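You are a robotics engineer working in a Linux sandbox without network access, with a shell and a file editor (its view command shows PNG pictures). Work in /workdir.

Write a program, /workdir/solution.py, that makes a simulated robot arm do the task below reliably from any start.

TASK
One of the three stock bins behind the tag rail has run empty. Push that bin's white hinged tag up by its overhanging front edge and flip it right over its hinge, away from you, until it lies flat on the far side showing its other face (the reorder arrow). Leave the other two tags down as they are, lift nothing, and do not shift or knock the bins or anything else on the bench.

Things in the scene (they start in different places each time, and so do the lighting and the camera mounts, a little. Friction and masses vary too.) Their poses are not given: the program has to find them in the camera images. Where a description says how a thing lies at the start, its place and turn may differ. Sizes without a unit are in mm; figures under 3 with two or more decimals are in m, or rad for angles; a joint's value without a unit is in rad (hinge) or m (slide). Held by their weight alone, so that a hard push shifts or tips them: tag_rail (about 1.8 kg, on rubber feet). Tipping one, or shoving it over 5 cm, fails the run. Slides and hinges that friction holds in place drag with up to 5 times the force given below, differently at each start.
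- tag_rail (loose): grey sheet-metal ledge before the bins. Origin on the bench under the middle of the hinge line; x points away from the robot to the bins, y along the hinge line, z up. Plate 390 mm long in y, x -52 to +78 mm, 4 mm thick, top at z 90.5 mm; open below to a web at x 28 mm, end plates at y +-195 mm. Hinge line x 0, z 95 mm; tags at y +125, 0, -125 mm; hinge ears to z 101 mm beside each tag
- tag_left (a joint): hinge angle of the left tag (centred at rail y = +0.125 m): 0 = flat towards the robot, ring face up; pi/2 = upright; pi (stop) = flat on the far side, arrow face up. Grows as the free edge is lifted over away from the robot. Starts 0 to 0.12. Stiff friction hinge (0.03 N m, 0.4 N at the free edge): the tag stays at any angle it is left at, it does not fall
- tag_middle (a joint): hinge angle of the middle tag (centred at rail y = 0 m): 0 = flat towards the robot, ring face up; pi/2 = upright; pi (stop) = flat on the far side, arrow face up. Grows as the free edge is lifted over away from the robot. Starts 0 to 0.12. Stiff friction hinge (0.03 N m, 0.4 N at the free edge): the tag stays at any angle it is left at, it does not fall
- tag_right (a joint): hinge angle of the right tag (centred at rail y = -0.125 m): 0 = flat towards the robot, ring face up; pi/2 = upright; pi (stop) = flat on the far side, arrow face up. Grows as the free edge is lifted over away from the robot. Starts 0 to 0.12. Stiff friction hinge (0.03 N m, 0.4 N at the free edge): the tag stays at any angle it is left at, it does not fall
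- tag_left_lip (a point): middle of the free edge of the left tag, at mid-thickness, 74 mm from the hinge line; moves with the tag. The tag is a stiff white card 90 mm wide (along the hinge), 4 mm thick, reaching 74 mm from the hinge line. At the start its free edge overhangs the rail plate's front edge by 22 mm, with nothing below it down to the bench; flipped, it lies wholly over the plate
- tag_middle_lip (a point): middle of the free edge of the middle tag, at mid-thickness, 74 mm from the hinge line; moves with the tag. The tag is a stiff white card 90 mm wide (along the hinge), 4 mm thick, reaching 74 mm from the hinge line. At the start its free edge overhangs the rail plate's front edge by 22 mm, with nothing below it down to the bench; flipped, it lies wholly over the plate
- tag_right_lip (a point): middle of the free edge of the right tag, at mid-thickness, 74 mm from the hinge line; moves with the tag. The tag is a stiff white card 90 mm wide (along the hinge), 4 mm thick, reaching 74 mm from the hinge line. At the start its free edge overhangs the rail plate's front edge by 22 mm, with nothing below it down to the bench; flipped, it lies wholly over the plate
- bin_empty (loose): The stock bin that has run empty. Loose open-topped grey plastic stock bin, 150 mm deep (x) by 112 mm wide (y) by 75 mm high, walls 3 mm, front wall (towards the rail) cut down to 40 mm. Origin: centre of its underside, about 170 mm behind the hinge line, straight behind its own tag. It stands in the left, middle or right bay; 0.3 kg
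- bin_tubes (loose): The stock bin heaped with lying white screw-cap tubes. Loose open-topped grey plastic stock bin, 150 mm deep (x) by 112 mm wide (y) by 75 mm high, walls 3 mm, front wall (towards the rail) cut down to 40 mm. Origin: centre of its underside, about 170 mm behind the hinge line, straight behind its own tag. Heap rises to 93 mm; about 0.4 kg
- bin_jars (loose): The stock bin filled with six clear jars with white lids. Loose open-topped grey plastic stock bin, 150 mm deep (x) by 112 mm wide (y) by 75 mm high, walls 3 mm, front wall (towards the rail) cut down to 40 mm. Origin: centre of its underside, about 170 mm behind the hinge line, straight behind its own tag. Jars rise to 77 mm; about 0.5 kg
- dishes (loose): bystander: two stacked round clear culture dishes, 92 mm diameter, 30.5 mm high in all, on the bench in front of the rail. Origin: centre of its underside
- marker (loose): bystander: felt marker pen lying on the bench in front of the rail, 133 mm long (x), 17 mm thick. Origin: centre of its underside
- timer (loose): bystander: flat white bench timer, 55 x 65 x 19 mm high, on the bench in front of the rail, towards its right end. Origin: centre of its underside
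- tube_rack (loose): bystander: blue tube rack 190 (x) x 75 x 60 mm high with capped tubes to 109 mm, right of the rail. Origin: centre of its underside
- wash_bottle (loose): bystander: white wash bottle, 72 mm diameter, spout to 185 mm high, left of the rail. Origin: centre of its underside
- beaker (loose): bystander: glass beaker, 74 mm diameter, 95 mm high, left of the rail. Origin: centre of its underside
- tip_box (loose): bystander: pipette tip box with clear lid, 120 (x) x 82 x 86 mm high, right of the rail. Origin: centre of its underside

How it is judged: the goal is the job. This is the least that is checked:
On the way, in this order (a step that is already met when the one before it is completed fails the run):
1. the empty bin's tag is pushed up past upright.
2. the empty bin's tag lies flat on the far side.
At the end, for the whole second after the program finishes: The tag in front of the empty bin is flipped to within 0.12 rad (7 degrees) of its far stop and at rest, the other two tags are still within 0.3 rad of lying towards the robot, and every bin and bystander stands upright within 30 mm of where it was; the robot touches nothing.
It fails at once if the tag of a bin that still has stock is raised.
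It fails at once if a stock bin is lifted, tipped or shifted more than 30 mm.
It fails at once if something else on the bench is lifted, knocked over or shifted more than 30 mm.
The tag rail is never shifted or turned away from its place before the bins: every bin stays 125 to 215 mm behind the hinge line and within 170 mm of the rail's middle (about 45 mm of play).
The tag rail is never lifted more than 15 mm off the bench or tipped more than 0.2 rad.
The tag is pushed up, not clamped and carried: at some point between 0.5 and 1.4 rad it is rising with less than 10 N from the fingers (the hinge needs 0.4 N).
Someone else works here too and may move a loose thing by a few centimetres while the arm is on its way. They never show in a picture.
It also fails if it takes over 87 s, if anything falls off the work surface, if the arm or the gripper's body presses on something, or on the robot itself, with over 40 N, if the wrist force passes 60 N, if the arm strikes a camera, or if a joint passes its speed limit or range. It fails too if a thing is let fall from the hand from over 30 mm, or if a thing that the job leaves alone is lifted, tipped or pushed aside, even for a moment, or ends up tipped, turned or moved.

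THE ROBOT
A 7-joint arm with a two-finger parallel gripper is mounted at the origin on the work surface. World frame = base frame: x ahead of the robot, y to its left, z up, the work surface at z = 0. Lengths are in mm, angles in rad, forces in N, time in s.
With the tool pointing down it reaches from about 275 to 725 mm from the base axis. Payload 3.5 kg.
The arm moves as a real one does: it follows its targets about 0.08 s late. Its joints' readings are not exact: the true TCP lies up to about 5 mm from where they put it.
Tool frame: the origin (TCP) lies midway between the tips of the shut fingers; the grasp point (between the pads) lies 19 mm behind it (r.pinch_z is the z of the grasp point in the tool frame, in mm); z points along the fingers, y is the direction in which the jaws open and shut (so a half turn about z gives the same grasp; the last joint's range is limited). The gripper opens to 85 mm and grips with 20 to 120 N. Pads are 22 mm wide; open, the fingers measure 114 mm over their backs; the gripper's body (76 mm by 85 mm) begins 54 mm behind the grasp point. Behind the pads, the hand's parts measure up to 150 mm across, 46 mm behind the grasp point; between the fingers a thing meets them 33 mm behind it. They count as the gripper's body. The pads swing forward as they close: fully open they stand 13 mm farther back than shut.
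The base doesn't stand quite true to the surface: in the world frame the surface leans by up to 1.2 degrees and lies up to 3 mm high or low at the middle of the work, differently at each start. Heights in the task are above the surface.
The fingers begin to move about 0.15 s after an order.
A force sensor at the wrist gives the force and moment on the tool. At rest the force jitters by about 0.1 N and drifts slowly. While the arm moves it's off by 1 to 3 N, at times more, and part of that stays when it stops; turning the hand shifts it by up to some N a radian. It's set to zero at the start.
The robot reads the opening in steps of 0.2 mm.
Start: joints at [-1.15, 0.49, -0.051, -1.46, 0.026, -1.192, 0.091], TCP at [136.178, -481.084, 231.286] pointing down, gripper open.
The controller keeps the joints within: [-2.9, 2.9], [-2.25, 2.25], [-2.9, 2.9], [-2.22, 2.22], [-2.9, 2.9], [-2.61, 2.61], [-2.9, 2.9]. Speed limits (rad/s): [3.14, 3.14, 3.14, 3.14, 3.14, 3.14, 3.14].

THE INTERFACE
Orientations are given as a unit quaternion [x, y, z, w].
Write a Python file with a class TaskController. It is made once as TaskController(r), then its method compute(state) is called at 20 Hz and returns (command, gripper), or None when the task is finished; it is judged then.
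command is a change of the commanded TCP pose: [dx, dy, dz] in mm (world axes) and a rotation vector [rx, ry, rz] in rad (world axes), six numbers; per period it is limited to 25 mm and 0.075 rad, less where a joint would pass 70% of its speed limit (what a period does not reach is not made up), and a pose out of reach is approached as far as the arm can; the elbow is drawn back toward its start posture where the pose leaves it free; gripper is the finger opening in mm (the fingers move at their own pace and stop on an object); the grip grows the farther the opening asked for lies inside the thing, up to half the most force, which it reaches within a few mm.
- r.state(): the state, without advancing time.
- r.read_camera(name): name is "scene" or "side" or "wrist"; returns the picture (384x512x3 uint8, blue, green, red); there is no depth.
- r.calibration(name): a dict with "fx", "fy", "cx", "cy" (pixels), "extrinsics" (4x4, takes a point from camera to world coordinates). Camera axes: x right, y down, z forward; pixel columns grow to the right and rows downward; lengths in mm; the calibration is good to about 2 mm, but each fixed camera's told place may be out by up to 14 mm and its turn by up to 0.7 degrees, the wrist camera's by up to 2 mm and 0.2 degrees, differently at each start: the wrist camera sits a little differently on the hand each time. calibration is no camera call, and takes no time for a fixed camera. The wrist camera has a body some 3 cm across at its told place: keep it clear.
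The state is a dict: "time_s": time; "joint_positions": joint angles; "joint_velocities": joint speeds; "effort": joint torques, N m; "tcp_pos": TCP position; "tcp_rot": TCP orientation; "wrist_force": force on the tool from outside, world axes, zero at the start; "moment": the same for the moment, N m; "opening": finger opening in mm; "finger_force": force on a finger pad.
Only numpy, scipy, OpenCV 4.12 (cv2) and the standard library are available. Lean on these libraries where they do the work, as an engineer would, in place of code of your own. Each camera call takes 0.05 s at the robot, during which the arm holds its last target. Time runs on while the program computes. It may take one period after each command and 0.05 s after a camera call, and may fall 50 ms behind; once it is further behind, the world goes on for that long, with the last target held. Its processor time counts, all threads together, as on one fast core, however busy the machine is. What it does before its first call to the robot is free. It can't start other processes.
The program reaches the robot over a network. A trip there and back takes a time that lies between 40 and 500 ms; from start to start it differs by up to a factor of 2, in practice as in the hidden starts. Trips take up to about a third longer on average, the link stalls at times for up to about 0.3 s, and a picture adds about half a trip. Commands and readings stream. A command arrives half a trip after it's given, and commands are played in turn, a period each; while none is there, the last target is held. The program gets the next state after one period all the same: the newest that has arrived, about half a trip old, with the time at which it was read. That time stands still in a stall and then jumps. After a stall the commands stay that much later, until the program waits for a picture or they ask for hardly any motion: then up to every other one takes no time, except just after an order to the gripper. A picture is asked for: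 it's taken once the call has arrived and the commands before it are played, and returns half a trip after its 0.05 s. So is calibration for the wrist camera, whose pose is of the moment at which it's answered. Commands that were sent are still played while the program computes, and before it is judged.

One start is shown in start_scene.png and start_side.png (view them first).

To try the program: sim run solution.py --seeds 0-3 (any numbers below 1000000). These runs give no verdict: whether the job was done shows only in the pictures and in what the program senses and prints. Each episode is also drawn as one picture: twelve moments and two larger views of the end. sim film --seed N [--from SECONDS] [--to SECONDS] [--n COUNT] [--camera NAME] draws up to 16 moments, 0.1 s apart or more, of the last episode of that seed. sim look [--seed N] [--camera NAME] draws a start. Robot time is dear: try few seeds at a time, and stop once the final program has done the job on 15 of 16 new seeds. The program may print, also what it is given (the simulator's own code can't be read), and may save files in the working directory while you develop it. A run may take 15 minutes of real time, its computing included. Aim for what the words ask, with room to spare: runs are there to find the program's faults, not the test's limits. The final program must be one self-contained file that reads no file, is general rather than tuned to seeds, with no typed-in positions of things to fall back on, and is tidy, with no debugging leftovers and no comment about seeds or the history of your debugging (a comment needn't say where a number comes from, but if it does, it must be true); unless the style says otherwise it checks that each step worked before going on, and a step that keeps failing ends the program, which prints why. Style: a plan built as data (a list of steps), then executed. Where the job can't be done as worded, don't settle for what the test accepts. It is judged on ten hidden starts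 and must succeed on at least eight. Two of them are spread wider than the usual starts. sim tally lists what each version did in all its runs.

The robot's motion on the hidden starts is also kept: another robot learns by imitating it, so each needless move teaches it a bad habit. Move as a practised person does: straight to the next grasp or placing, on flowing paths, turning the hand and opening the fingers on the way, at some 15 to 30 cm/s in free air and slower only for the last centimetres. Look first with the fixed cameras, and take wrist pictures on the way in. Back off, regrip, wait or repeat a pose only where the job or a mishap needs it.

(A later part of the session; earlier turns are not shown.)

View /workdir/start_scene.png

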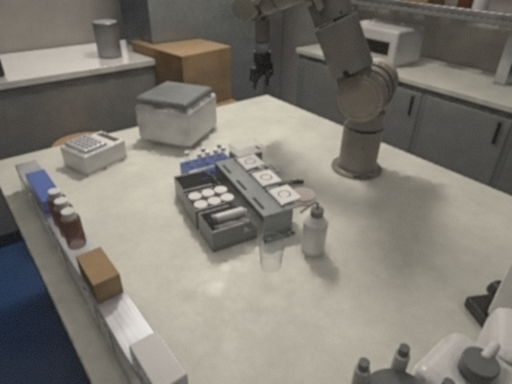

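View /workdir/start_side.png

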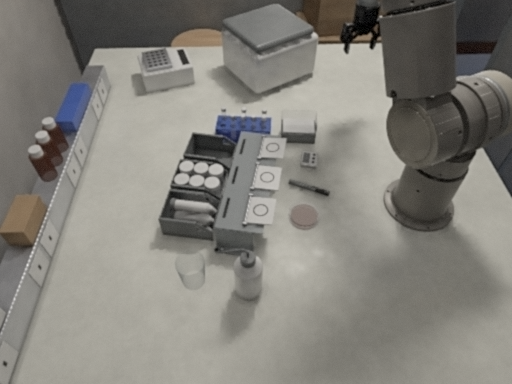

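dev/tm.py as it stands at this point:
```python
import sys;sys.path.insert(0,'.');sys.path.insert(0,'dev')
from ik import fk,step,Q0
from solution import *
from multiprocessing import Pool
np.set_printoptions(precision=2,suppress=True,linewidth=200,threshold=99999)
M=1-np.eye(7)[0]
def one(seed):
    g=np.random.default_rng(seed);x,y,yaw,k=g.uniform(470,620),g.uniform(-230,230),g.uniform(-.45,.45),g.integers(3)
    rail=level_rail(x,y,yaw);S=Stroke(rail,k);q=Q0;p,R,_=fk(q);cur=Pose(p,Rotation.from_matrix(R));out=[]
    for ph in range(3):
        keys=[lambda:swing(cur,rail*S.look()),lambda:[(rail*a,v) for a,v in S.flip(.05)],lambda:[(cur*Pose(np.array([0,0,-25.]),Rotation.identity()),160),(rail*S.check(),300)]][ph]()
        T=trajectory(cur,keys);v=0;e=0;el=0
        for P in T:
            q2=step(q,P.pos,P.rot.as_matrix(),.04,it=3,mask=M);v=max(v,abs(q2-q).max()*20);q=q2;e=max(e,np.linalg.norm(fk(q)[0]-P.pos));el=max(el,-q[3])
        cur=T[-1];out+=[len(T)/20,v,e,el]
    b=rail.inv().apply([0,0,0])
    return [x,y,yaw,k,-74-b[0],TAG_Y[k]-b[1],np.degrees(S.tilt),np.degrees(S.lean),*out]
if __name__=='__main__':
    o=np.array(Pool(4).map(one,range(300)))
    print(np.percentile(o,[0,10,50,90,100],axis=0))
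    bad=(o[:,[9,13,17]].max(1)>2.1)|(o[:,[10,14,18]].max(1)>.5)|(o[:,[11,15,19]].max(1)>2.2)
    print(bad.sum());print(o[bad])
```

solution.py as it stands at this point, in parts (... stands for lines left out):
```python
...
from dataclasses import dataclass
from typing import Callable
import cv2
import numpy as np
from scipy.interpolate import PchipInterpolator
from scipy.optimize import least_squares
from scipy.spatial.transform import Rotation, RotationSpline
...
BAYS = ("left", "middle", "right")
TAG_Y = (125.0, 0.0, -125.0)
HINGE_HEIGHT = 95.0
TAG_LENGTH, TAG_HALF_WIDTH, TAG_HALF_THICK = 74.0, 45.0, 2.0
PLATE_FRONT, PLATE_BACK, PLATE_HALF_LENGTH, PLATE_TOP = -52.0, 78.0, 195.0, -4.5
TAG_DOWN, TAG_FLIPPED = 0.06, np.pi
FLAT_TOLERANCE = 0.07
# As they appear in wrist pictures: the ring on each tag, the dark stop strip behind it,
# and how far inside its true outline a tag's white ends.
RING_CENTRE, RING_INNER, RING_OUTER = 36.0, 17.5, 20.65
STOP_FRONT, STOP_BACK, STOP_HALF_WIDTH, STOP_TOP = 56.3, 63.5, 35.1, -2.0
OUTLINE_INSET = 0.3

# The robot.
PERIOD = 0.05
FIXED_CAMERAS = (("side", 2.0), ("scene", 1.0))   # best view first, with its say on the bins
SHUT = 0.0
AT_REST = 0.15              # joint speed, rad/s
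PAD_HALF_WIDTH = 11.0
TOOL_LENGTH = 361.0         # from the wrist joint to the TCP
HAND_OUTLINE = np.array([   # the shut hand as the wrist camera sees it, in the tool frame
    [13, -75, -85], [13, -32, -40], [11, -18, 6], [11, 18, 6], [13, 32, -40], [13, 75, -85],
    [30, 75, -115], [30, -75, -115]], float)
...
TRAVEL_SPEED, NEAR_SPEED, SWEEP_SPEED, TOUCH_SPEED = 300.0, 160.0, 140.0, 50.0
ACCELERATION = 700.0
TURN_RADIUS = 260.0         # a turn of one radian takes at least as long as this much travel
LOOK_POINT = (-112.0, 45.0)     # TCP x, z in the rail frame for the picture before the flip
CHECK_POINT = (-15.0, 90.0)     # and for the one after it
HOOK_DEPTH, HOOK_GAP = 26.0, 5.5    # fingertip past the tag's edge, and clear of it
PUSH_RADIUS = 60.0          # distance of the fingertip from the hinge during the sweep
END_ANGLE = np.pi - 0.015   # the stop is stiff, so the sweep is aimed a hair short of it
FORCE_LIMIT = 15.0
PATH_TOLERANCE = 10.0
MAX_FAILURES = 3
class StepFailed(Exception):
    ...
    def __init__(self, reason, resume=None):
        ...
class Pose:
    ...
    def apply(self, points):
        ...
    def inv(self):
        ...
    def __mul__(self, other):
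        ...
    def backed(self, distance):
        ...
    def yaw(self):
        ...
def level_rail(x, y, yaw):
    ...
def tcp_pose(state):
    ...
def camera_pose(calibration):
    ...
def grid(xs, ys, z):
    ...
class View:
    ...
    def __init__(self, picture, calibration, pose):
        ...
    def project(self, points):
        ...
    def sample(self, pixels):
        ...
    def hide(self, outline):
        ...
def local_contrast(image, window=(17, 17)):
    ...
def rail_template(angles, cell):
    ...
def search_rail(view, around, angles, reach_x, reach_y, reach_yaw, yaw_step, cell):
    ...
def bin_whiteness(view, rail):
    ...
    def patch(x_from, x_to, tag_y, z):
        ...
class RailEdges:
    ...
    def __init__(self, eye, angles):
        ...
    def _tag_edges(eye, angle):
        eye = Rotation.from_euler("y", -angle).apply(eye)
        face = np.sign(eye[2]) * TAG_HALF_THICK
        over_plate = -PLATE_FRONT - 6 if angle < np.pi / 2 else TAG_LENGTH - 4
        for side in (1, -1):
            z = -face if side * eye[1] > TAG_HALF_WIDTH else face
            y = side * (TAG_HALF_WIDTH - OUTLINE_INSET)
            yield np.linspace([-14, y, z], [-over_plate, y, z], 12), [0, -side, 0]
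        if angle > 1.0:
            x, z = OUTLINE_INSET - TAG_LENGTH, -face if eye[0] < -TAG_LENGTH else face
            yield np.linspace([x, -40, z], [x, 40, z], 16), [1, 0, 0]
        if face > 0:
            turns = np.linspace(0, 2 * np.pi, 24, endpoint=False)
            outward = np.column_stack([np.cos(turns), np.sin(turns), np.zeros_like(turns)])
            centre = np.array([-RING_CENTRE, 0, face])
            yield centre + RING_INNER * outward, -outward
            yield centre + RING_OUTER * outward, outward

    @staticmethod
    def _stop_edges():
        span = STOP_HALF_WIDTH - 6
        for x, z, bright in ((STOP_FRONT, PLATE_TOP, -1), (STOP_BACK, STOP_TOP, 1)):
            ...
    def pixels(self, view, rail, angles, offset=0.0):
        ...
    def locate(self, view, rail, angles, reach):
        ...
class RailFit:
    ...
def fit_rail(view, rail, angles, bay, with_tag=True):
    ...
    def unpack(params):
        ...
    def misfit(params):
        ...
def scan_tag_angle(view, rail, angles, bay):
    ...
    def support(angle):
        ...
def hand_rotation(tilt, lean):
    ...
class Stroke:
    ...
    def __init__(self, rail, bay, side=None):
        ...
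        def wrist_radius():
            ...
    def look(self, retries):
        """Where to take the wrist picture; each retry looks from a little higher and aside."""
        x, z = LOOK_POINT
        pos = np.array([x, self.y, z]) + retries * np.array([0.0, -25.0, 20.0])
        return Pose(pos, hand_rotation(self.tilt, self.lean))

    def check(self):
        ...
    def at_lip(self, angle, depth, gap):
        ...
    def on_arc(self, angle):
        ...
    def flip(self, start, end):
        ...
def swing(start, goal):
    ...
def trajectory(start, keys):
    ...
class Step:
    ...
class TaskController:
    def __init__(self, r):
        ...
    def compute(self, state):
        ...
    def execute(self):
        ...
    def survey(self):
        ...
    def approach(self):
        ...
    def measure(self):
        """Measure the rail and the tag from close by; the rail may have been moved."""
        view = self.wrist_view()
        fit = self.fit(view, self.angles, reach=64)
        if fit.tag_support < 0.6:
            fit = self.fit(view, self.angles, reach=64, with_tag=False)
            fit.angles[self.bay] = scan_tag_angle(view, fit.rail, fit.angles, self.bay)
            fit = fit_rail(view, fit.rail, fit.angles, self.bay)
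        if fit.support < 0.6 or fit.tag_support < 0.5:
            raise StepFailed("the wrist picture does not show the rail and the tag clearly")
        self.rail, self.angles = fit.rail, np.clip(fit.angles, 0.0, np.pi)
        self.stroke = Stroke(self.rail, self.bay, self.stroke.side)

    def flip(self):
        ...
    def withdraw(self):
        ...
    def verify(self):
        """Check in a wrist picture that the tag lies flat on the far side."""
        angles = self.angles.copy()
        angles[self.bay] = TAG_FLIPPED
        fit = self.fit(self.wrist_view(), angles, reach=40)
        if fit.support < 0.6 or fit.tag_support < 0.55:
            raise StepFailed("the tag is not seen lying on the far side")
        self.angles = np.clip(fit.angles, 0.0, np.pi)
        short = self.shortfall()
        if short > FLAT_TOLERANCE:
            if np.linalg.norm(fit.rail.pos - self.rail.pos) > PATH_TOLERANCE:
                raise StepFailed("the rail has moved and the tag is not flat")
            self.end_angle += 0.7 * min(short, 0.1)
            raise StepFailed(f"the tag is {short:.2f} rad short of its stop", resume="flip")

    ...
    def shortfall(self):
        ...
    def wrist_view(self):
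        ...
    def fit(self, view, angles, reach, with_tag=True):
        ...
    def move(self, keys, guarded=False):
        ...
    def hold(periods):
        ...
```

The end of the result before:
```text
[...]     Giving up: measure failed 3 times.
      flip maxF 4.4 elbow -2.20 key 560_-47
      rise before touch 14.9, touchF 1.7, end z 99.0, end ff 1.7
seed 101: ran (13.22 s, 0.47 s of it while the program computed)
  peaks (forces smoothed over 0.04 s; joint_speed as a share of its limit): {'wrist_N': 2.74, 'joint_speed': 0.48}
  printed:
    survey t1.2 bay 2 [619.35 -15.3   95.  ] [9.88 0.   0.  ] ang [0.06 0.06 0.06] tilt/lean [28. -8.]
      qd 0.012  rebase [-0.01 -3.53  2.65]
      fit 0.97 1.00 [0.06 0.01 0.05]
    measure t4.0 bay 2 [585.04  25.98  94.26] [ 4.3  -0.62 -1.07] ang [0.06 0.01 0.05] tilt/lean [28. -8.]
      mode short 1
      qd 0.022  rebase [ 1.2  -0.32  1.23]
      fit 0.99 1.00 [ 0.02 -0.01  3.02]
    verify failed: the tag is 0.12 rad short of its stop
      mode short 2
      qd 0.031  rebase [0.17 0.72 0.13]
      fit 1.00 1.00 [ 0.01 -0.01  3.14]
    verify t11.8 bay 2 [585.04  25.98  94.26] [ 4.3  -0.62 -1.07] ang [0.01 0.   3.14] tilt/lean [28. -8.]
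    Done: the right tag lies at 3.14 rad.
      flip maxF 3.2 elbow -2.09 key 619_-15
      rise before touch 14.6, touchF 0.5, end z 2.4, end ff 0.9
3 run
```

```bash
cd /workdir; python3 - <<'E'
import pickle,cv2,numpy as np,glob
D=pickle.load(open(f'data/r_560_-47.pkl','rb'));W=[cv2.resize(w[0],None,fx=1.6,fy=1.6,interpolation=cv2.INTER_CUBIC) for w in D['w']]
cv2.imwrite('pics/m.png',np.vstack([np.hstack(W[1:3]),np.hstack(W[3:5])]))
import sys;sys.path.insert(0,'.')
from solution import *
np.set_printoptions(precision=2,suppress=True,linewidth=200)
rail=Pose(D['measure'][0],Rotation.from_quat(D['measure'][1]))
for w in D['w'][2:]:
    v=View(w[0],w[1],Pose(w[2],Rotation.from_quat(w[3])));v.hide(Pose(w[4],Rotation.from_quat(w[5])).apply(HAND_OUTLINE))
    F=fit_rail(v,rail,np.full(3,.06),1,False);a=scan_tag_angle(v,F.rail,F.angles,1);print(a,F.rail.inv().apply(v.pose.pos))
    F.angles[1]=a;G=fit_rail(v,F.rail,F.angles,1);print(G.angles,G.support,G.tag_support)
E
```

View /workdir/pics/m.png

```text
1.4461299516524446 [-95.75  44.   196.88]
[0.08 1.43 0.08] 0.8693181818181818 0.425
1.4461299516524446 [-105.9    13.23  215.1 ]
[0.06 1.43 0.06] 0.8896103896103896 0.425
1.1967972013675403 [-106.55  -11.67  236.33]
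[0.06 1.2  0.06] 0.8936170212765957 0.275
```

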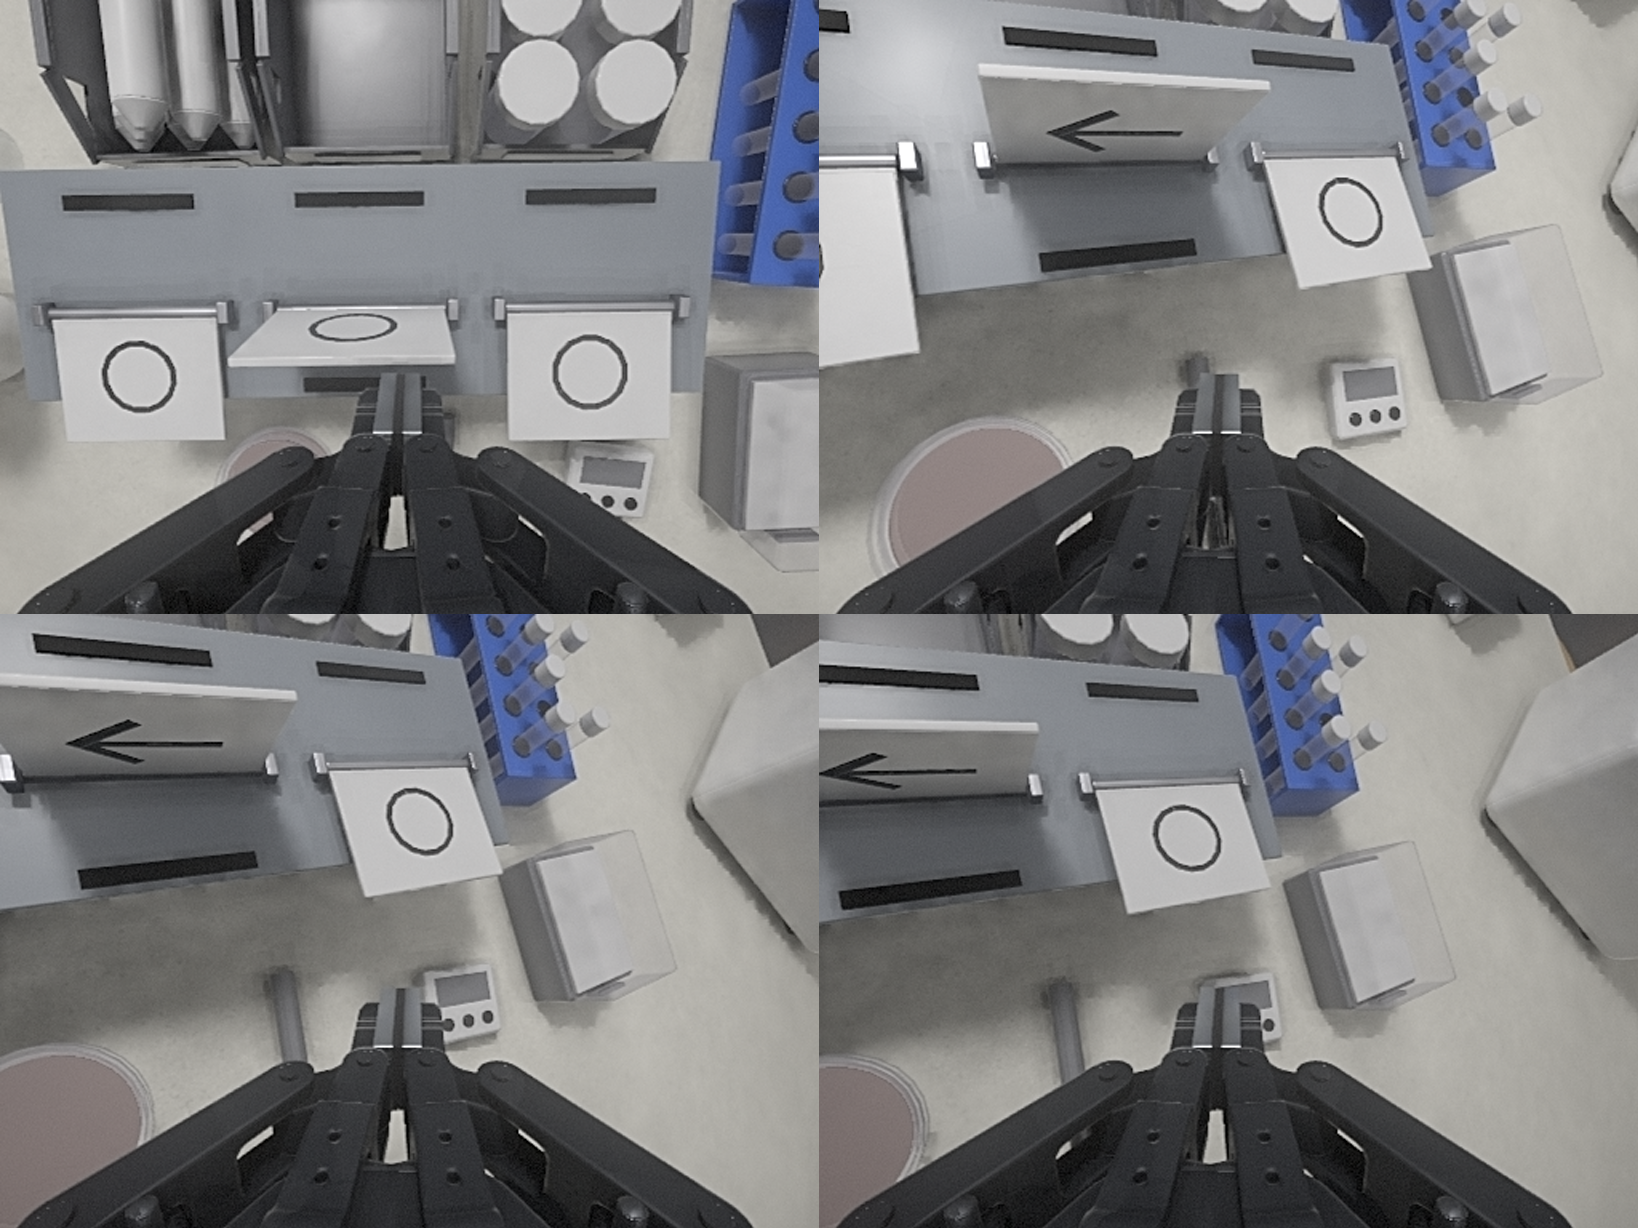

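```bash
cd /workdir; python3 - <<'E'
import pickle,glob,sys
sys.path.insert(0,'.')
from solution import *
for k in ('495_-180','538_-107','499_-20','500_88','515_-79','518_87'):
    D=pickle.load(open(f'data/r_{k}.pkl','rb'));w=D['w'][1];rail=Pose(D['measure'][0],Rotation.from_quat(D['measure'][1]))
    b=np.abs(rail.inv().apply(D['w'][0][4])[1]-np.array(TAG_Y)).argmin();A=np.full(3,.06);A[b]=np.pi
    v=View(w[0],w[1],Pose(w[2],Rotation.from_quat(w[3])));v.hide(Pose(w[4],Rotation.from_quat(w[5])).apply(HAND_OUTLINE))
    F=fit_rail(v,rail,A,b);xs=np.arange(10,66,.05);ys=np.arange(-40,40,.1)
    I=v.sample(v.project(F.rail.apply(grid(xs,ys+TAG_Y[b],2.))))
    p=I[:,200:400].mean(1);d=xs[p<(p.max()+p.min())/2];q=I[np.abs(xs-d.mean()).argmin()];e=ys[q<(p.max()+p.min())/2]
    print(d.min().round(2),d.max().round(2),e.min().round(1),e.max().round(1))
E
```

```text
33.8 38.5 -23.7 26.3
33.9 38.6 -23.9 26.3
33.75 38.35 -23.8 26.6
33.95 38.9 -23.6 26.7
34.15 39.0 -23.5 26.0
33.85 38.3 -23.7 26.7
```

```bash
cd /workdir; python3 - <<'E'
s=open('solution.py').read()
def rep(a,b):
    global s
    assert s.count(a)==1,a
    s=s.replace(a,b)
rep("""# As they appear in wrist pictures: the ring on each tag, the dark stop strip behind it,
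# and how far inside its true outline a tag's white ends.
""","""# As they appear in wrist pictures: the ring and the arrow's shaft on each tag, the dark stop
# strip behind it, and how far inside its true outline a tag's white ends.
""")
rep("STOP_FRONT, STOP_BACK, STOP_HALF_WIDTH, STOP_TOP = ","SHAFT_INNER, SHAFT_OUTER, SHAFT_SPAN = 33.7, 38.3, (-21.0, 10.0)\nSTOP_FRONT, STOP_BACK, STOP_HALF_WIDTH, STOP_TOP = ")
rep("""            yield centre + RING_OUTER * outward, outward
""","""            yield centre + RING_OUTER * outward, outward
        else:
            for x, bright in ((-SHAFT_INNER, 1), (-SHAFT_OUTER, -1)):
                ends = [[x, y, face] for y in SHAFT_SPAN]
                yield np.linspace(*ends, 10), [bright, 0, 0]
""")
rep("np.array([0.0, -25.0, 20.0])","np.array([0.0, 20.0 * self.side, 20.0])")
rep("fit.tag_support < 0.5:","fit.tag_support < 0.45:")
open('solution.py','w').write(s)
E
mv data/r_560_-47.pkl data/half.pkl; mv data/r_542_49.pkl data/miss.pkl;  mv data/r_619_-15.pkl data/short.pkl
OMP_NUM_THREADS=1 python3 dev/tv3.py; python3 - <<'E'
import pickle,sys
sys.path.insert(0,'.')
from solution import *
np.set_printoptions(precision=2,suppress=True,linewidth=200)
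D=pickle.load(open(f'data/half.pkl','rb'))
rail=Pose(D['measure'][0],Rotation.from_quat(D['measure'][1]))
for w in D['w'][1:]:
    v=View(w[0],w[1],Pose(w[2],Rotation.from_quat(w[3])));v.hide(Pose(w[4],Rotation.from_quat(w[5])).apply(HAND_OUTLINE))
    F=fit_rail(v,rail,np.full(3,.06),1,False);a=scan_tag_angle(v,F.rail,F.angles,1)
    F.angles[1]=a;G=fit_rail(v,F.rail,F.angles,1);print(a,G.angles,G.support,G.tag_support)
D=pickle.load(open(f'data/miss.pkl','rb'));w=D['w'][1];rail=Pose(D['measure'][0],Rotation.from_quat(D['measure'][1]))
v=View(w[0],w[1],Pose(w[2],Rotation.from_quat(w[3])));v.hide(Pose(w[4],Rotation.from_quat(w[5])).apply(HAND_OUTLINE))
G=fit_rail(v,rail,np.array([np.pi,.06,.06]),0);print('miss',G.angles,G.support,G.tag_support)
E
(cat solution.py dev/wrap.txt; echo "MODES=['half','half','half']"; cat dev/fault.txt) > dev/dbgf.py; sim run dev/dbgf.py --seeds 108 | grep -v drawn
```

```text
[[3.15 3.14 3.14 3.16 3.13 3.13 3.16 3.14 3.15 3.1  3.11]
 [1.   0.87 0.96 0.99 1.   0.98 0.94 0.97 1.   0.99 1.  ]
 [1.   1.   1.   1.   1.   1.   1.   1.   1.   1.   1.  ]]
0 0 44
[[0.   0.   0.   0.   0.92 1.  ]
 [0.   0.   0.   0.   0.92 1.  ]
 [0.   0.   0.01 0.   0.96 1.  ]
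 [0.01 0.01 0.04 0.   1.   1.  ]
 [0.02 0.02 0.05 0.   1.   1.  ]]
bad 0
[]
0 1 132
[[0.   0.   0.   0.   0.81 0.64]
 [0.   0.   0.01 0.   0.87 0.72]
 [0.02 0.02 0.05 0.   0.92 0.89]
 [0.08 0.07 0.17 0.01 0.97 1.  ]
 [0.27 0.28 0.48 0.02 1.   1.  ]]
bad 0
[]
1 0 44
[[0.   0.   0.   0.   0.87 1.  ]
 [0.   0.   0.   0.   0.94 1.  ]
 [0.   0.   0.01 0.   0.99 1.  ]
 [0.   0.   0.04 0.   1.   1.  ]
 [0.01 0.   0.15 0.   1.   1.  ]]
bad 0
[]
1 1 132
[[0.   0.   0.   0.   0.72 0.27]
 [0.   0.   0.01 0.   0.85 0.73]
 [0.01 0.01 0.04 0.   0.94 0.95]
 [0.02 0.08 0.28 0.01 1.   1.  ]
 [1.23 1.12 5.66 0.14 1.   1.  ]]
bad 4
[[ 1.    1.    1.06 -0.75  3.2  -0.07  0.72  0.27]
 [ 1.    1.    0.35 -0.59  2.4  -0.06  0.82  0.55]
 [ 1.    1.    1.23 -0.94  4.46 -0.12  0.74  0.45]
 [ 1.    1.    0.86 -1.12  5.66 -0.14  0.83  0.67]]
1.4461299516524446 [-0.    1.45  0.09] 0.9527027027027027 0.8522727272727273
1.4461299516524446 [0.02 1.44 0.1 ] 0.8469387755102041 0.6166666666666667
1.4461299516524446 [0.06 1.44 0.08] 0.9022988505747126 0.6166666666666667
1.4461299516524446 [0.06 1.45 0.08] 0.9245283018867925 0.5166666666666667
miss [2.97 0.05 0.08] 0.7325581395348837 0.26666666666666666
seed 108: ran (15.23 s, 0.62 s of it while the program computed)
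  peaks (forces smoothed over 0.04 s; joint_speed as a share of its limit): {'wrist_N': 16.71, 'joint_speed': 0.71}
  printed:
    survey t1.0 bay 1 [560.36 -47.27  95.  ] [0.88 0.   0.  ] ang [0.06 0.06 0.06] tilt/lean [28. 30.]
      qd 0.016  rebase [0.46 2.1  2.71]
      fit 1.00 1.00 [0.06 0.09 0.09]
    measure t3.9 bay 1 [543.12  -3.73  96.15] [-5.4  -0.08  0.83] ang [0.06 0.09 0.09] tilt/lean [28. 26.]
      mode half 1
      qd 0.005  rebase [-1.42 -4.09  2.8 ]
      fit 0.73 0.00 [-0.02  3.01  0.06]
    verify failed: the tag is not seen lying on the far side
      qd 0.009  rebase [ 1.26  1.96 -1.45]
      fit 0.67 0.06 [0.11 0.05 0.08]
      fit 1.00 0.01 [0.1  0.09 0.08]
    measure t9.7 bay 1 [543.23  -3.3   96.71] [-5.27 -0.39  1.02] ang [0.03 1.44 0.1 ] tilt/lean [28. 26.]
      mode half 2
      qd 0.026  rebase [ 0.78 -0.66  1.59]
      fit 0.96 1.00 [0.   3.12 0.1 ]
    verify t13.8 bay 1 [543.23  -3.3   96.71] [-5.27 -0.39  1.02] ang [0.   3.12 0.1 ] tilt/lean [28. 26.]
    Done: the middle tag lies at 3.12 rad.
      flip maxF 4.4 elbow -2.20 key 560_-47
      rise before touch 14.9, touchF 1.7, end z 3.9, end ff 7.9
1 run
```

```bash
cd /workdir; python3 - <<'E'
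s=open('solution.py').read()
a="        if fit.support < 0.6 or fit.tag_support < 0.55:\n"
assert a in s
s=s.replace(a,"        if fit.support < 0.6 or fit.tag_support < 0.55 or fit.angles[self.bay] > TAG_FLIPPED + 0.15:\n")
open('solution.py','w').write(s)
E
cat solution.py; OMP_NUM_THREADS=1 python3 - <<'E'
s=open('/workdir/dev/tm.py').read().replace("S.look()","S.look(0)").replace("S.flip(.05)","S.flip(.05,END_ANGLE)");open('/workdir/dev/tm.py','w').write(s)
E
OMP_NUM_THREADS=1 python3 dev/tm.py
```

```text
"""Flip the reorder tag of the empty stock bin.

The fixed cameras find the rail and the empty bin, and one wrist picture on the way in
measures the rail closely. The shut fingers, leaning back, slip under the tag's overhang
and sweep it over the hinge onto its far stop. A wrist picture on the way out checks it.

Lengths are in mm and angles in rad. The rail frame used here has its origin on the hinge
line at the middle tag: x towards the bins, y along the hinge, z up.
"""
from dataclasses import dataclass
from typing import Callable

import cv2
import numpy as np
from scipy.interpolate import PchipInterpolator
from scipy.optimize import least_squares
from scipy.spatial.transform import Rotation, RotationSpline

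cv2.setNumThreads(1)

# The rail and its tags.
BAYS = ("left", "middle", "right")
TAG_Y = (125.0, 0.0, -125.0)
HINGE_HEIGHT = 95.0
TAG_LENGTH, TAG_HALF_WIDTH, TAG_HALF_THICK = 74.0, 45.0, 2.0
PLATE_FRONT, PLATE_BACK, PLATE_HALF_LENGTH, PLATE_TOP = -52.0, 78.0, 195.0, -4.5
TAG_DOWN, TAG_FLIPPED = 0.06, np.pi
FLAT_TOLERANCE = 0.07
# As they appear in wrist pictures: the ring and the arrow's shaft on each tag, the dark stop
# strip behind it, and how far inside its true outline a tag's white ends.
RING_CENTRE, RING_INNER, RING_OUTER = 36.0, 17.5, 20.65
SHAFT_INNER, SHAFT_OUTER, SHAFT_SPAN = 33.7, 38.3, (-21.0, 10.0)
STOP_FRONT, STOP_BACK, STOP_HALF_WIDTH, STOP_TOP = 56.3, 63.5, 35.1, -2.0
OUTLINE_INSET = 0.3

# The robot.
PERIOD = 0.05
FIXED_CAMERAS = (("side", 2.0), ("scene", 1.0))   # best view first, with its say on the bins
SHUT = 0.0
AT_REST = 0.15              # joint speed, rad/s
PAD_HALF_WIDTH = 11.0
TOOL_LENGTH = 361.0         # from the wrist joint to the TCP
HAND_OUTLINE = np.array([   # the shut hand as the wrist camera sees it, in the tool frame
    [13, -75, -85], [13, -32, -40], [11, -18, 6], [11, 18, 6], [13, 32, -40], [13, 75, -85],
    [30, 75, -115], [30, -75, -115]], float)

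# The motion.
TRAVEL_SPEED, NEAR_SPEED, SWEEP_SPEED, TOUCH_SPEED = 300.0, 160.0, 140.0, 50.0
ACCELERATION = 700.0
TURN_RADIUS = 260.0         # a turn of one radian takes at least as long as this much travel
LOOK_POINT = (-112.0, 45.0)     # TCP x, z in the rail frame for the picture before the flip
CHECK_POINT = (-15.0, 90.0)     # and for the one after it
HOOK_DEPTH, HOOK_GAP = 26.0, 5.5    # fingertip past the tag's edge, and clear of it
PUSH_RADIUS = 60.0          # distance of the fingertip from the hinge during the sweep
END_ANGLE = np.pi - 0.015   # the stop is stiff, so the sweep is aimed a hair short of it
FORCE_LIMIT = 15.0
PATH_TOLERANCE = 10.0
MAX_FAILURES = 3


class StepFailed(Exception):
    """A step did not have its effect. `resume` overrides the step to go on from."""

    def __init__(self, reason, resume=None):
        super().__init__(reason)
        self.resume = resume


@dataclass
class Pose:
    pos: np.ndarray
    rot: Rotation

    def apply(self, points):
        return np.asarray(points, float) @ self.rot.as_matrix().T + self.pos

    def inv(self):
        return Pose(-self.rot.inv().apply(self.pos), self.rot.inv())

    def __mul__(self, other):
        return Pose(self.apply(other.pos), self.rot * other.rot)

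    def backed(self, distance):
        """This tool pose drawn back along the fingers."""
        return Pose(self.apply([0.0, 0.0, -distance]), self.rot)

    @property
    def yaw(self):
        return self.rot.as_euler("ZYX")[0]


def level_rail(x, y, yaw):
    return Pose(np.array([x, y, HINGE_HEIGHT]), Rotation.from_euler("z", yaw))


def tcp_pose(state):
    return Pose(np.array(state["tcp_pos"], float), Rotation.from_quat(state["tcp_rot"]))


def camera_pose(calibration):
    matrix = np.asarray(calibration["extrinsics"], float)
    return Pose(matrix[:3, 3], Rotation.from_matrix(matrix[:3, :3]))


def grid(xs, ys, z):
    x, y = np.meshgrid(xs, ys, indexing="ij")
    return np.stack([x, y, np.full(x.shape, z)], axis=-1)


# ---------------------------------------------------------------------------- seeing

class View:
    """A grey picture with the camera that took it; pixels of no use hold NaN."""

    def __init__(self, picture, calibration, pose):
        grey = cv2.cvtColor(picture, cv2.COLOR_BGR2GRAY).astype(np.float32)
        self.grey = cv2.GaussianBlur(grey, (0, 0), 0.7)
        self.focal = np.array([calibration["fx"], calibration["fy"]])
        self.centre = np.array([calibration["cx"], calibration["cy"]])
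        self.pose = pose
        self.from_world = pose.inv()

    def project(self, points):
        local = self.from_world.apply(points)
        return local[..., :2] / np.maximum(local[..., 2:], 1.0) * self.focal + self.centre

    def sample(self, pixels):
        return cv2.remap(self.grey, pixels.astype(np.float32), None, cv2.INTER_LINEAR,
                         borderValue=np.nan)

    def hide(self, outline):
        mask = np.zeros(self.grey.shape, np.uint8)
        cv2.fillPoly(mask, [self.project(outline).round().astype(np.int32)], 1)
        self.grey[mask > 0] = np.nan


def local_contrast(image, window=(17, 17)):
    """The image less its local mean, which takes out shade and glare; 0 where unseen."""
    seen = np.isfinite(image).astype(np.float32)
    image = np.nan_to_num(image)
    return seen * (image - cv2.blur(image, window) / np.maximum(cv2.blur(seen, window), 1e-3))


def rail_template(angles, cell):
    """The plate seen from above, `cell` mm a pixel, and the rail x, y of its first pixel."""
    points = grid(np.arange(PLATE_FRONT, PLATE_BACK - 2) + 0.5,
                  np.arange(3 - PLATE_HALF_LENGTH, PLATE_HALF_LENGTH - 3) + 0.5, 0.0)
    shade = np.full(points.shape[:2], 0.5, np.float32)
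    for tag_y, angle in zip(TAG_Y, angles):
        x, y = points[..., 0], np.abs(points[..., 1] - tag_y)
        shade[(x > STOP_FRONT) & (x < STOP_BACK) & (y < STOP_HALF_WIDTH)] = 0.1
        along = -x / np.cos(angle)
        shade[(along > 0) & (along < TAG_LENGTH) & (y < TAG_HALF_WIDTH)] = 1.0
        if angle < np.pi / 2:
            radius = np.hypot(along - RING_CENTRE, y)
            shade[(radius > RING_INNER) & (radius < RING_OUTER)] = 0.1
    template = cv2.resize(shade, None, fx=1 / cell, fy=1 / cell, interpolation=cv2.INTER_AREA)
    return local_contrast(template), points[0, 0, :2] + (cell - 1) / 2


def search_rail(view, around, angles, reach_x, reach_y, reach_yaw, yaw_step, cell):
    """Match the plate's look near the pose `around`. Returns (correlation, rail pose)."""
    template, corner = rail_template(angles, cell)
    xs = corner[0] + np.arange(-reach_x, reach_x + template.shape[0] * cell, cell)
    ys = corner[1] + np.arange(-reach_y, reach_y + template.shape[1] * cell, cell)
    plane = grid(xs, ys, 0.0)
    # A faint checkerboard keeps blank regions from scoring as chance matches.
    floor = np.float32(np.where(np.indices(plane.shape[:2]).sum(axis=0) % 2, 3, -3))
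    matches = []
    for turn in np.arange(-reach_yaw, reach_yaw + 1e-6, yaw_step):
        frame = around * Pose(np.zeros(3), Rotation.from_euler("z", turn))
        top = local_contrast(view.sample(view.project(frame.apply(plane)))) + floor
        scores = cv2.matchTemplate(top, template, cv2.TM_CCOEFF_NORMED)
        _, score, _, (j, i) = cv2.minMaxLoc(scores)
        origin = frame.apply([xs[i] - corner[0], ys[j] - corner[1], 0.0])
        matches.append((score, Pose(origin, frame.rot)))
    return max(matches, key=lambda match: match[0])


def bin_whiteness(view, rail):
    """Brightness in each bin's mouth relative to the tags: stock is white, a bin is grey."""
    def patch(x_from, x_to, tag_y, z):
        points = grid(np.arange(x_from, x_to, 4.0), tag_y + np.arange(-36, 37, 4.0), z)
        return np.nan_to_num(view.sample(view.project(rail.apply(points))))

    white = np.median([patch(-60, -10, y, TAG_HALF_THICK) for y in TAG_Y])
    return np.array([np.percentile(patch(125, 220, y, -19.0), 85) for y in TAG_Y]) / white


class RailEdges:
    """Points on the visible edges of the rail and its tags, each with its brighter side.

    `owner` is the bay of the tag that carries a point, or -1 for the plate.
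    """

    def __init__(self, eye, angles):
        parts = []
        for bay, (tag_y, angle) in enumerate(zip(TAG_Y, angles)):
            for points, bright in self._tag_edges(eye - [0, tag_y, 0], angle):
                parts.append((points + [0, tag_y, 0], bright, bay))
            if angle < 2.0:
                for points, bright in self._stop_edges():
                    parts.append((points + [0, tag_y, 0], bright, -1))
        self.points = np.vstack([points for points, _, _ in parts])
        self.bright = np.vstack([np.broadcast_to(b, points.shape) for points, b, _ in parts])
        self.owner = np.concatenate([np.full(len(points), bay) for points, _, bay in parts])

    @staticmethod
    def _tag_edges(eye, angle):
        eye = Rotation.from_euler("y", -angle).apply(eye)
        face = np.sign(eye[2]) * TAG_HALF_THICK
        over_plate = -PLATE_FRONT - 6 if angle < np.pi / 2 else TAG_LENGTH - 4
        for side in (1, -1):
            z = -face if side * eye[1] > TAG_HALF_WIDTH else face
            y = side * (TAG_HALF_WIDTH - OUTLINE_INSET)
            yield np.linspace([-14, y, z], [-over_plate, y, z], 12), [0, -side, 0]
        if angle > 1.0:
            x, z = OUTLINE_INSET - TAG_LENGTH, -face if eye[0] < -TAG_LENGTH else face
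            yield np.linspace([x, -40, z], [x, 40, z], 16), [1, 0, 0]
        if face > 0:
            turns = np.linspace(0, 2 * np.pi, 24, endpoint=False)
            outward = np.column_stack([np.cos(turns), np.sin(turns), np.zeros_like(turns)])
            centre = np.array([-RING_CENTRE, 0, face])
            yield centre + RING_INNER * outward, -outward
            yield centre + RING_OUTER * outward, outward
        else:
            for x, bright in ((-SHAFT_INNER, 1), (-SHAFT_OUTER, -1)):
                ends = [[x, y, face] for y in SHAFT_SPAN]
                yield np.linspace(*ends, 10), [bright, 0, 0]

    @staticmethod
    def _stop_edges():
        span = STOP_HALF_WIDTH - 6
        for x, z, bright in ((STOP_FRONT, PLATE_TOP, -1), (STOP_BACK, STOP_TOP, 1)):
            yield np.linspace([x, -span, z], [x, span, z], 10), [bright, 0, 0]
        middle, z = (STOP_FRONT + STOP_BACK) / 2, (PLATE_TOP + STOP_TOP) / 2
        for side in (1, -1):
            y = side * STOP_HALF_WIDTH
            yield np.linspace([middle - 1, y, z], [middle + 1, y, z], 2), [0, side, 0]

    def pixels(self, view, rail, angles, offset=0.0):
        turn = np.append(angles, 0.0)[self.owner]
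        x, y, z = (self.points + offset * self.bright).T
        cos, sin = np.cos(turn), np.sin(turn)
        return view.project(rail.apply(np.column_stack([cos * x + sin * z, y, cos * z - sin * x])))

    def locate(self, view, rail, angles, reach):
        """Look across each edge, `reach` pixels either way, for the strongest step to bright.

        Returns the pixels found, the edge normals, which points are in view and which
        of them show a step.
        """
        expected = self.pixels(view, rail, angles)
        normal = self.pixels(view, rail, angles, offset=1.0) - expected
        normal /= np.maximum(np.linalg.norm(normal, axis=1, keepdims=True), 1e-9)
        shifts = np.arange(-reach - 0.5, reach + 0.51, 0.25)
        profile = view.sample(expected[:, None] + shifts[:, None] * normal[:, None])
        in_view = np.isfinite(profile).all(axis=1)
        step = np.nan_to_num(profile[:, 4:] - profile[:, :-4])
        peak = step.max(axis=1)
        weight = np.maximum(step - 0.8 * peak[:, None], 1e-9)
        shift = weight @ shifts[2:-2] / weight.sum(axis=1)
        return expected + shift[:, None] * normal, normal, in_view, in_view & (peak > 4.0)


@dataclass
class RailFit:
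    rail: Pose
    angles: np.ndarray
    support: float      # share of all edge points in view that lie on an edge of the picture
    tag_support: float  # the same for the wanted tag alone, out of all its points


def fit_rail(view, rail, angles, bay, with_tag=True):
    """Refine the rail's pose and the tag angles on the edges of a wrist picture."""
    edges = RailEdges(rail.inv().apply(view.pose.pos), angles)
    wanted = edges.owner == bay
    used = np.ones_like(wanted) if with_tag else ~wanted
    guess = np.concatenate([rail.pos, [rail.yaw, 0.0, 0.0], angles])
    trust = np.array([0.01, 0.01, 0.2, 1.0, 60.0, 60.0, 8.0, 8.0, 8.0])

    def unpack(params):
        return Pose(params[:3], Rotation.from_euler("ZYX", params[3:6])), params[6:]

    def misfit(params):
        return np.sum((edges.pixels(view, *unpack(params)) - found) * normal, axis=1)

    params = guess
    for reach in (8.0, 4.0, 3.0, 2.0):
        found, normal, in_view, stepped = edges.locate(view, *unpack(params), reach)
        params = least_squares(
            lambda p: np.concatenate([misfit(p)[stepped & used], trust * (p - guess)]),
            params, loss="soft_l1", f_scale=0.5, x_scale=[1.0] * 3 + [0.01] * 6, max_nfev=8).x
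    good = stepped & (np.abs(misfit(params)) < 1.0)
    support = (good & used).sum() / max((in_view & used).sum(), 60)
    return RailFit(*unpack(params), support, good[wanted].mean())


def scan_tag_angle(view, rail, angles, bay):
    """The angle at which the outline of one tag best fits the picture."""
    eye = rail.inv().apply(view.pose.pos)

    def support(angle):
        trial = np.where(np.arange(len(angles)) == bay, angle, angles)
        edges = RailEdges(eye, trial)
        return edges.locate(view, rail, trial, 1.0)[3][edges.owner == bay].mean()

    return max(np.linspace(0.0, np.pi, 64), key=support)


# ---------------------------------------------------------------------------- moving

def hand_rotation(tilt, lean):
    """The hand in the rail frame: its top tilted towards the robot and leant towards +y."""
    return Rotation.from_euler("YX", [-tilt, np.pi - lean])


class Stroke:
    """Hand poses, in the rail frame, for flipping the tag of one bay.

    The fingers must tilt to get under the tag. That draws the wrist towards the base, so
    where the elbow would run out of travel the hand also leans along the hinge.
    """

    def __init__(self, rail, bay, side=None):
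        base = rail.inv().apply([0.0, 0.0, 0.0])
        lip = np.array([-TAG_LENGTH, TAG_Y[bay], 0.0])
        # Lean away from the base. The arm's offsets make the two sides differ a little.
        ahead, aside = (lip - base)[:2]
        self.side = side or (1 if aside > np.interp(ahead, [400, 480], [30, -50]) else -1)

        def wrist_radius():
            wrist = lip - hand_rotation(self.tilt, self.lean).apply([0, 0, TOOL_LENGTH])
            return np.hypot(*(wrist - base)[:2])

        self.tilt, self.lean = np.radians(28), 0.0
        while wrist_radius() < (375 if self.side > 0 else 395) and abs(self.lean) < np.radians(33.5):
            self.lean += self.side * np.radians(1)
        while wrist_radius() < 345 and self.tilt > np.radians(22.5):
< truncated lines 340-358 >
...he tag's lower free edge, the finger `gap` short of it."""
        lip = Rotation.from_euler("y", angle).apply([-TAG_LENGTH, self.y, -TAG_HALF_THICK])
        offset = hand_rotation(self.tilt, 0.0).apply([-gap - PAD_HALF_WIDTH, 0.0, depth])
        return Pose(lip + offset, hand_rotation(self.tilt, self.lean))

    def on_arc(self, angle):
        """The fingertip against the underside of a tag standing at `angle`."""
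        tilt = np.interp(angle, [0.5, 2.2], [self.tilt, self.end_tilt])
        lean = np.interp(angle, [0.6, 2.8], [self.lean, 0.0])
        rot, tag = hand_rotation(tilt, lean), Rotation.from_euler("y", angle)
        # Closing in on the hinge gradually keeps the tag's edge from jamming on the finger.
        radius = PUSH_RADIUS + np.interp(angle, [0.0, 0.45, 0.9, 2.4, np.pi], [5, 1, -1, -1, 4])
        front = tag.inv().apply(rot.apply([PAD_HALF_WIDTH, 0.0, 0.0]))
        # The tip's front edge pushes, or its rear edge once the tag has passed the tip's slope.
        tcp = [-radius - front[0], self.y, -TAG_HALF_THICK - abs(front[2])]
        return Pose(tag.apply(tcp), rot)

    def flip(self, start, end):
        """(pose, speed) keys that take a tag from the angle `start` to the angle `end`."""
        if start < 0.9:
            keys = [(self.at_lip(start, -8.0, 14.0), NEAR_SPEED),
                    (self.at_lip(start, 14.0, 10.0), SWEEP_SPEED),
                    (self.at_lip(start, HOOK_DEPTH, HOOK_GAP), TOUCH_SPEED)]
            first = start
        else:
            first = start - 0.3
            keys = [(self.on_arc(first).backed(40.0), NEAR_SPEED)]
        for angle in np.linspace(first, end, 2 + int((end - first) / 0.12)):
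            margin = min(angle - first, end - angle)
            speed = np.interp(margin, [0.0, 0.4], [TOUCH_SPEED, SWEEP_SPEED])
            keys.append((self.on_arc(angle), speed))
        return keys


def swing(start, goal):
    """(pose, speed) keys from `start` to `goal` along an arc about the robot's base.

    The hand turns with the base, and takes up its tilt mostly in the later part of the way.
    """
    first, last = (np.array([np.hypot(*p.pos[:2]), np.arctan2(p.pos[1], p.pos[0]), p.pos[2]])
                   for p in (start, goal))
    turn = (Rotation.from_euler("z", first[1] - last[1]) * goal.rot * start.rot.inv()).as_rotvec()
    keys = []
    for share in np.linspace(0, 1, 11)[1:]:
        radius, azimuth, z = first + share * (last - first)
        pos = np.array([radius * np.cos(azimuth), radius * np.sin(azimuth), z])
        rot = (Rotation.from_euler("z", azimuth - first[1])
               * Rotation.from_rotvec(share ** 1.5 * turn) * start.rot)
        keys.append((Pose(pos, rot), TRAVEL_SPEED))
    return keys


def trajectory(start, keys):
    """One pose a period along a smooth path from rest at `start`, through `keys`, to rest."""
    poses = [start] + [pose for pose, _ in keys]
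    speeds = [keys[0][1]] + [speed for _, speed in keys]
    gaps = [max(np.linalg.norm(b.pos - a.pos), TURN_RADIUS * (b.rot * a.rot.inv()).magnitude(), 0.1)
            for a, b in zip(poses, poses[1:])]
    knots = np.concatenate([[0.0], np.cumsum(gaps)])
    path = PchipInterpolator(knots, [pose.pos for pose in poses])
    turn = RotationSpline(knots, Rotation.concatenate([pose.rot for pose in poses]))

    s, ds = np.linspace(0.0, knots[-1], int(knots[-1]) + 3, retstep=True)
    bend = np.maximum(np.linalg.norm(path(s, 2), axis=1), 1e-6)
    speed = np.minimum(np.interp(s, knots, speeds), np.sqrt(ACCELERATION / bend))
    speed[[0, -1]] = 0.0
    for order in (range(1, len(s)), range(len(s) - 2, -1, -1)):
        for i in order:
            reachable = np.sqrt(speed[i - order.step] ** 2 + 2 * ACCELERATION * ds)
            speed[i] = min(speed[i], reachable)
    times = np.concatenate([[0.0], np.cumsum(2 * ds / (speed[1:] + speed[:-1]))])
    along = np.interp(np.arange(-PERIOD, times[-1] + 3 * PERIOD, PERIOD), times, s)
    along = np.convolve(along, np.ones(3) / 3, mode="valid")[1:]
    return [Pose(pos, rot) for pos, rot in zip(path(along), turn(along))]


# ---------------------------------------------------------------------------- the job

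@dataclass
class Step:
    name: str
    action: Callable    # returns the commands to send, if any; raises StepFailed
    on_failure: str     # the step to go on from if this one fails


class TaskController:
    def __init__(self, r):
        self.r = r
        self.state = None
        self.target = None          # the TCP pose last commanded
        self.wrist_calibration = None
        self.wrist_mount = None
        self.rail = None
        self.bay = None
        self.angles = np.full(len(BAYS), TAG_DOWN)
        self.stroke = None
        self.end_angle = END_ANGLE
        self.plan = [
            Step("survey", self.survey, on_failure="survey"),
            Step("approach", self.approach, on_failure="approach"),
            Step("measure", self.measure, on_failure="survey"),
            Step("flip", self.flip, on_failure="approach"),
            Step("withdraw", self.withdraw, on_failure="withdraw"),
            Step("verify", self.verify, on_failure="approach"),
        ]
        self.failures = {step.name: 0 for step in self.plan}
        self.commands = self.execute()

    def compute(self, state):
        self.state = state
        return next(self.commands, None)

    def execute(self):
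        """Work through the plan until a picture has shown the tag flat on the far side."""
        names = [step.name for step in self.plan]
        index = 0
        while self.bay is None or self.shortfall() > FLAT_TOLERANCE:
            step = self.plan[index]
            try:
                yield from step.action() or ()
                index += 1
            except StepFailed as reason:
                self.failures[step.name] += 1
                print(f"{step.name} failed: {reason}")
                if self.failures[step.name] >= MAX_FAILURES:
                    print(f"Giving up: {step.name} failed {MAX_FAILURES} times.")
                    return
                index = names.index(reason.resume or step.on_failure)
        print(f"Done: the {BAYS[self.bay]} tag lies at {self.angles[self.bay]:.2f} rad.")

    # The steps.

    def survey(self):
        """Find the rail and the empty bin with the fixed cameras."""
        if self.wrist_mount is None:
            self.wrist_calibration = self.r.calibration("wrist")
            self.target = tcp_pose(self.r.state())
            self.wrist_mount = self.target.inv() * camera_pose(self.wrist_calibration)
        ahead = level_rail(500.0, 0.0, 0.0)     # the middle of the arm's reach
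        rails, whiteness, weights = [], [], []
        for name, weight in FIXED_CAMERAS:
            calibration = self.r.calibration(name)
            view = View(self.r.read_camera(name), calibration, camera_pose(calibration))
            score, rail = search_rail(view, ahead, self.angles, 300, 400,
                                      np.radians(48), np.radians(3), cell=4)
            agrees = not rails or np.linalg.norm(rail.pos - rails[0].pos) < 60
            if score > 0.42 and agrees:
                rails.append(rail)
                whiteness.append(bin_whiteness(view, rail))
                weights.append(weight)
        if not rails:
            raise StepFailed("the fixed cameras do not show the rail")
        if self.bay is None:
            whiteness = np.average(whiteness, axis=0, weights=weights)
            darkest, second = np.sort(whiteness)[:2]
            if second - darkest < 0.12:
                raise StepFailed(f"no bin looks clearly empty (whiteness {whiteness.round(2)})")
            self.bay = int(np.argmin(whiteness))
        x, y, yaw = np.mean([[*rail.pos[:2], rail.yaw] for rail in rails], axis=0)
        self.rail = level_rail(x, y, yaw)
        self.stroke = Stroke(self.rail, self.bay)

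    def approach(self):
        """Swing to just above and before the tag, shutting the fingers on the way."""
        goal = self.rail * self.stroke.look(self.failures["measure"])
        yield from self.move(swing(self.target, goal))
        yield from self.hold(2)
        if self.state["opening"] > 5.0:
            raise StepFailed("the fingers are not shut")

    def measure(self):
        """Measure the rail and the tag from close by; the rail may have been moved."""
        view = self.wrist_view()
        fit = self.fit(view, self.angles, reach=64)
        if fit.tag_support < 0.6:
            fit = self.fit(view, self.angles, reach=64, with_tag=False)
            fit.angles[self.bay] = scan_tag_angle(view, fit.rail, fit.angles, self.bay)
            fit = fit_rail(view, fit.rail, fit.angles, self.bay)
        if fit.support < 0.6 or fit.tag_support < 0.45:
            raise StepFailed("the wrist picture does not show the rail and the tag clearly")
        self.rail, self.angles = fit.rail, np.clip(fit.angles, 0.0, np.pi)
        self.stroke = Stroke(self.rail, self.bay, self.stroke.side)

    def flip(self):
        """Slip under the tag's edge and sweep it over onto its far stop."""
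        keys = self.stroke.flip(self.angles[self.bay], self.end_angle)
        try:
            yield from self.move([(self.rail * pose, speed) for pose, speed in keys], guarded=True)
        except StepFailed:
            yield from self.move([(self.target.backed(70.0), NEAR_SPEED)])
            raise

    def withdraw(self):
        """Draw the fingers off along their length and rise to where the tag is in view."""
        yield from self.move([(self.target.backed(25.0), NEAR_SPEED),
                              (self.rail * self.stroke.check(), TRAVEL_SPEED)])
        yield from self.hold(1)

    def verify(self):
        """Check in a wrist picture that the tag lies flat on the far side."""
        angles = self.angles.copy()
        angles[self.bay] = TAG_FLIPPED
        fit = self.fit(self.wrist_view(), angles, reach=40)
        if fit.support < 0.6 or fit.tag_support < 0.55 or fit.angles[self.bay] > TAG_FLIPPED + 0.15:
            raise StepFailed("the tag is not seen lying on the far side")
        self.angles = np.clip(fit.angles, 0.0, np.pi)
        short = self.shortfall()
        if short > FLAT_TOLERANCE:
            if np.linalg.norm(fit.rail.pos - self.rail.pos) > PATH_TOLERANCE:
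                raise StepFailed("the rail has moved and the tag is not flat")
            self.end_angle += 0.7 * min(short, 0.1)
            raise StepFailed(f"the tag is {short:.2f} rad short of its stop", resume="flip")

    # Their helpers.

    def shortfall(self):
        return TAG_FLIPPED - self.angles[self.bay]

    def wrist_view(self):
        """Take a wrist picture, the arm at rest, and go on from the pose the arm reports."""
        picture = self.r.read_camera("wrist")
        state = self.r.state()
        if np.abs(state["joint_velocities"]).max() < AT_REST:
            self.target = tcp_pose(state)
        else:   # a reading from before the arm stopped: ask for the pose instead
            self.target = camera_pose(self.r.calibration("wrist")) * self.wrist_mount.inv()
        view = View(picture, self.wrist_calibration, self.target * self.wrist_mount)
        view.hide(self.target.apply(HAND_OUTLINE))
        return view

    def fit(self, view, angles, reach, with_tag=True):
        _, rail = search_rail(view, self.rail, angles, reach, reach,
                              np.radians(14), np.radians(2), cell=2)
        return fit_rail(view, rail, angles, self.bay, with_tag)

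    def move(self, keys, guarded=False):
        poses = trajectory(self.target, keys)
        path = np.array([self.target.pos] + [pose.pos for pose in poses])
        rest_force = np.array(self.r.state()["wrist_force"])
        for pose in poses:
            turn = (pose.rot * self.target.rot.inv()).as_rotvec()
            command = np.concatenate([pose.pos - self.target.pos, turn])
            self.target = pose
            yield command, SHUT
            if guarded and np.linalg.norm(pose.pos - path[-1]) > 3.0:
                force = np.linalg.norm(self.state["wrist_force"] - rest_force)
                if force > FORCE_LIMIT:
                    raise StepFailed(f"the fingers met {force:.0f} N")
                if np.linalg.norm(path - self.state["tcp_pos"], axis=1).min() > PATH_TOLERANCE:
                    raise StepFailed("the arm could not keep to the path")

    @staticmethod
    def hold(periods):
        for _ in range(periods):
            yield np.zeros(6), SHUT
[[ 470.6  -229.86   -0.45    0.    284.13 -574.66   23.    -34.      1.65    0.55    0.      1.49    2.85    0.47    0.      1.35    0.9     0.35    0.      0.84]
 [ 488.29 -189.14   -0.37    0.    386.67 -264.66   28.    -26.      2.05    0.93    0.      1.84    2.9     0.85    0.      1.82    0.95    0.68    0.      1.3 ]
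 [ 556.39   12.24    0.01    1.    461.86    3.78   28.      0.      2.62    1.33    0.      2.08    3.17    1.14    0.      2.07    0.95    1.09    0.      1.56]
 [ 608.58  173.42    0.36    2.    533.61  307.59   28.     24.      3.6     1.7     0.      2.14    3.45    1.54    0.      2.13    0.95    1.29    0.      1.82]
 [ 619.65  228.79    0.45    2.    578.53  504.46   28.     34.      4.05    2.22   24.55    2.22    3.5     1.74    0.87    2.22    0.95    1.38    0.      2.06]]
10
[[ 477.51    2.91    0.02    1.    403.49   -5.36   25.    -34.      2.55    1.51    0.      2.21    3.4     1.69    0.      2.21    0.95    1.04    0.      1.88]
 [ 503.37    8.55   -0.38    2.    390.62   68.86   28.     34.      2.1     1.98    0.      2.21    3.5     0.87    0.      2.18    0.95    1.06    0.      1.86]
 [ 476.65  -12.99   -0.03    1.    402.82    2.93   23.    -34.      2.5     1.46    0.      2.21    3.4     1.57    0.      2.2     0.95    1.04    0.      1.88]
 [ 494.     39.53    0.29    0.    410.53   20.92   28.     34.      2.85    1.81   24.55    2.22    3.5     0.86    0.      2.21    0.95    1.1     0.      1.82]
 [ 480.59 -160.6    -0.32    1.    432.71   -1.42   28.     34.      1.95    2.22    2.92    2.22    3.5     0.83    0.      2.2     0.95    1.14    0.      1.76]
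 [ 480.25    2.85   -0.2     2.    396.31  -27.77   27.    -34.      2.15    1.89    0.      2.21    3.45    1.5     0.      2.21    0.95    1.03    0.      1.91]
 [ 471.24    7.38    0.37    0.    367.6   -39.64   23.    -34.      2.85    1.26    1.89    2.22    3.4     1.42    0.87    2.22    0.95    0.97    0.      1.99]
 [ 484.18   36.33   -0.35    2.    368.37   75.14   28.     34.      2.15    1.99   16.72    2.22    3.5     0.89    0.      2.21    0.95    1.02    0.      1.91]
 [ 482.96  170.97   -0.07    2.    395.15   80.88   28.     33.      2.55    1.7     0.      2.2     3.5     0.86    0.      2.16    0.95    1.07    0.      1.84]
 [ 483.82  -24.7    -0.14    1.    408.32   45.4    28.     34.      2.35    1.92    1.55    2.22    3.5     0.85    0.      2.19    0.95    1.09    0.      1.82]]
```

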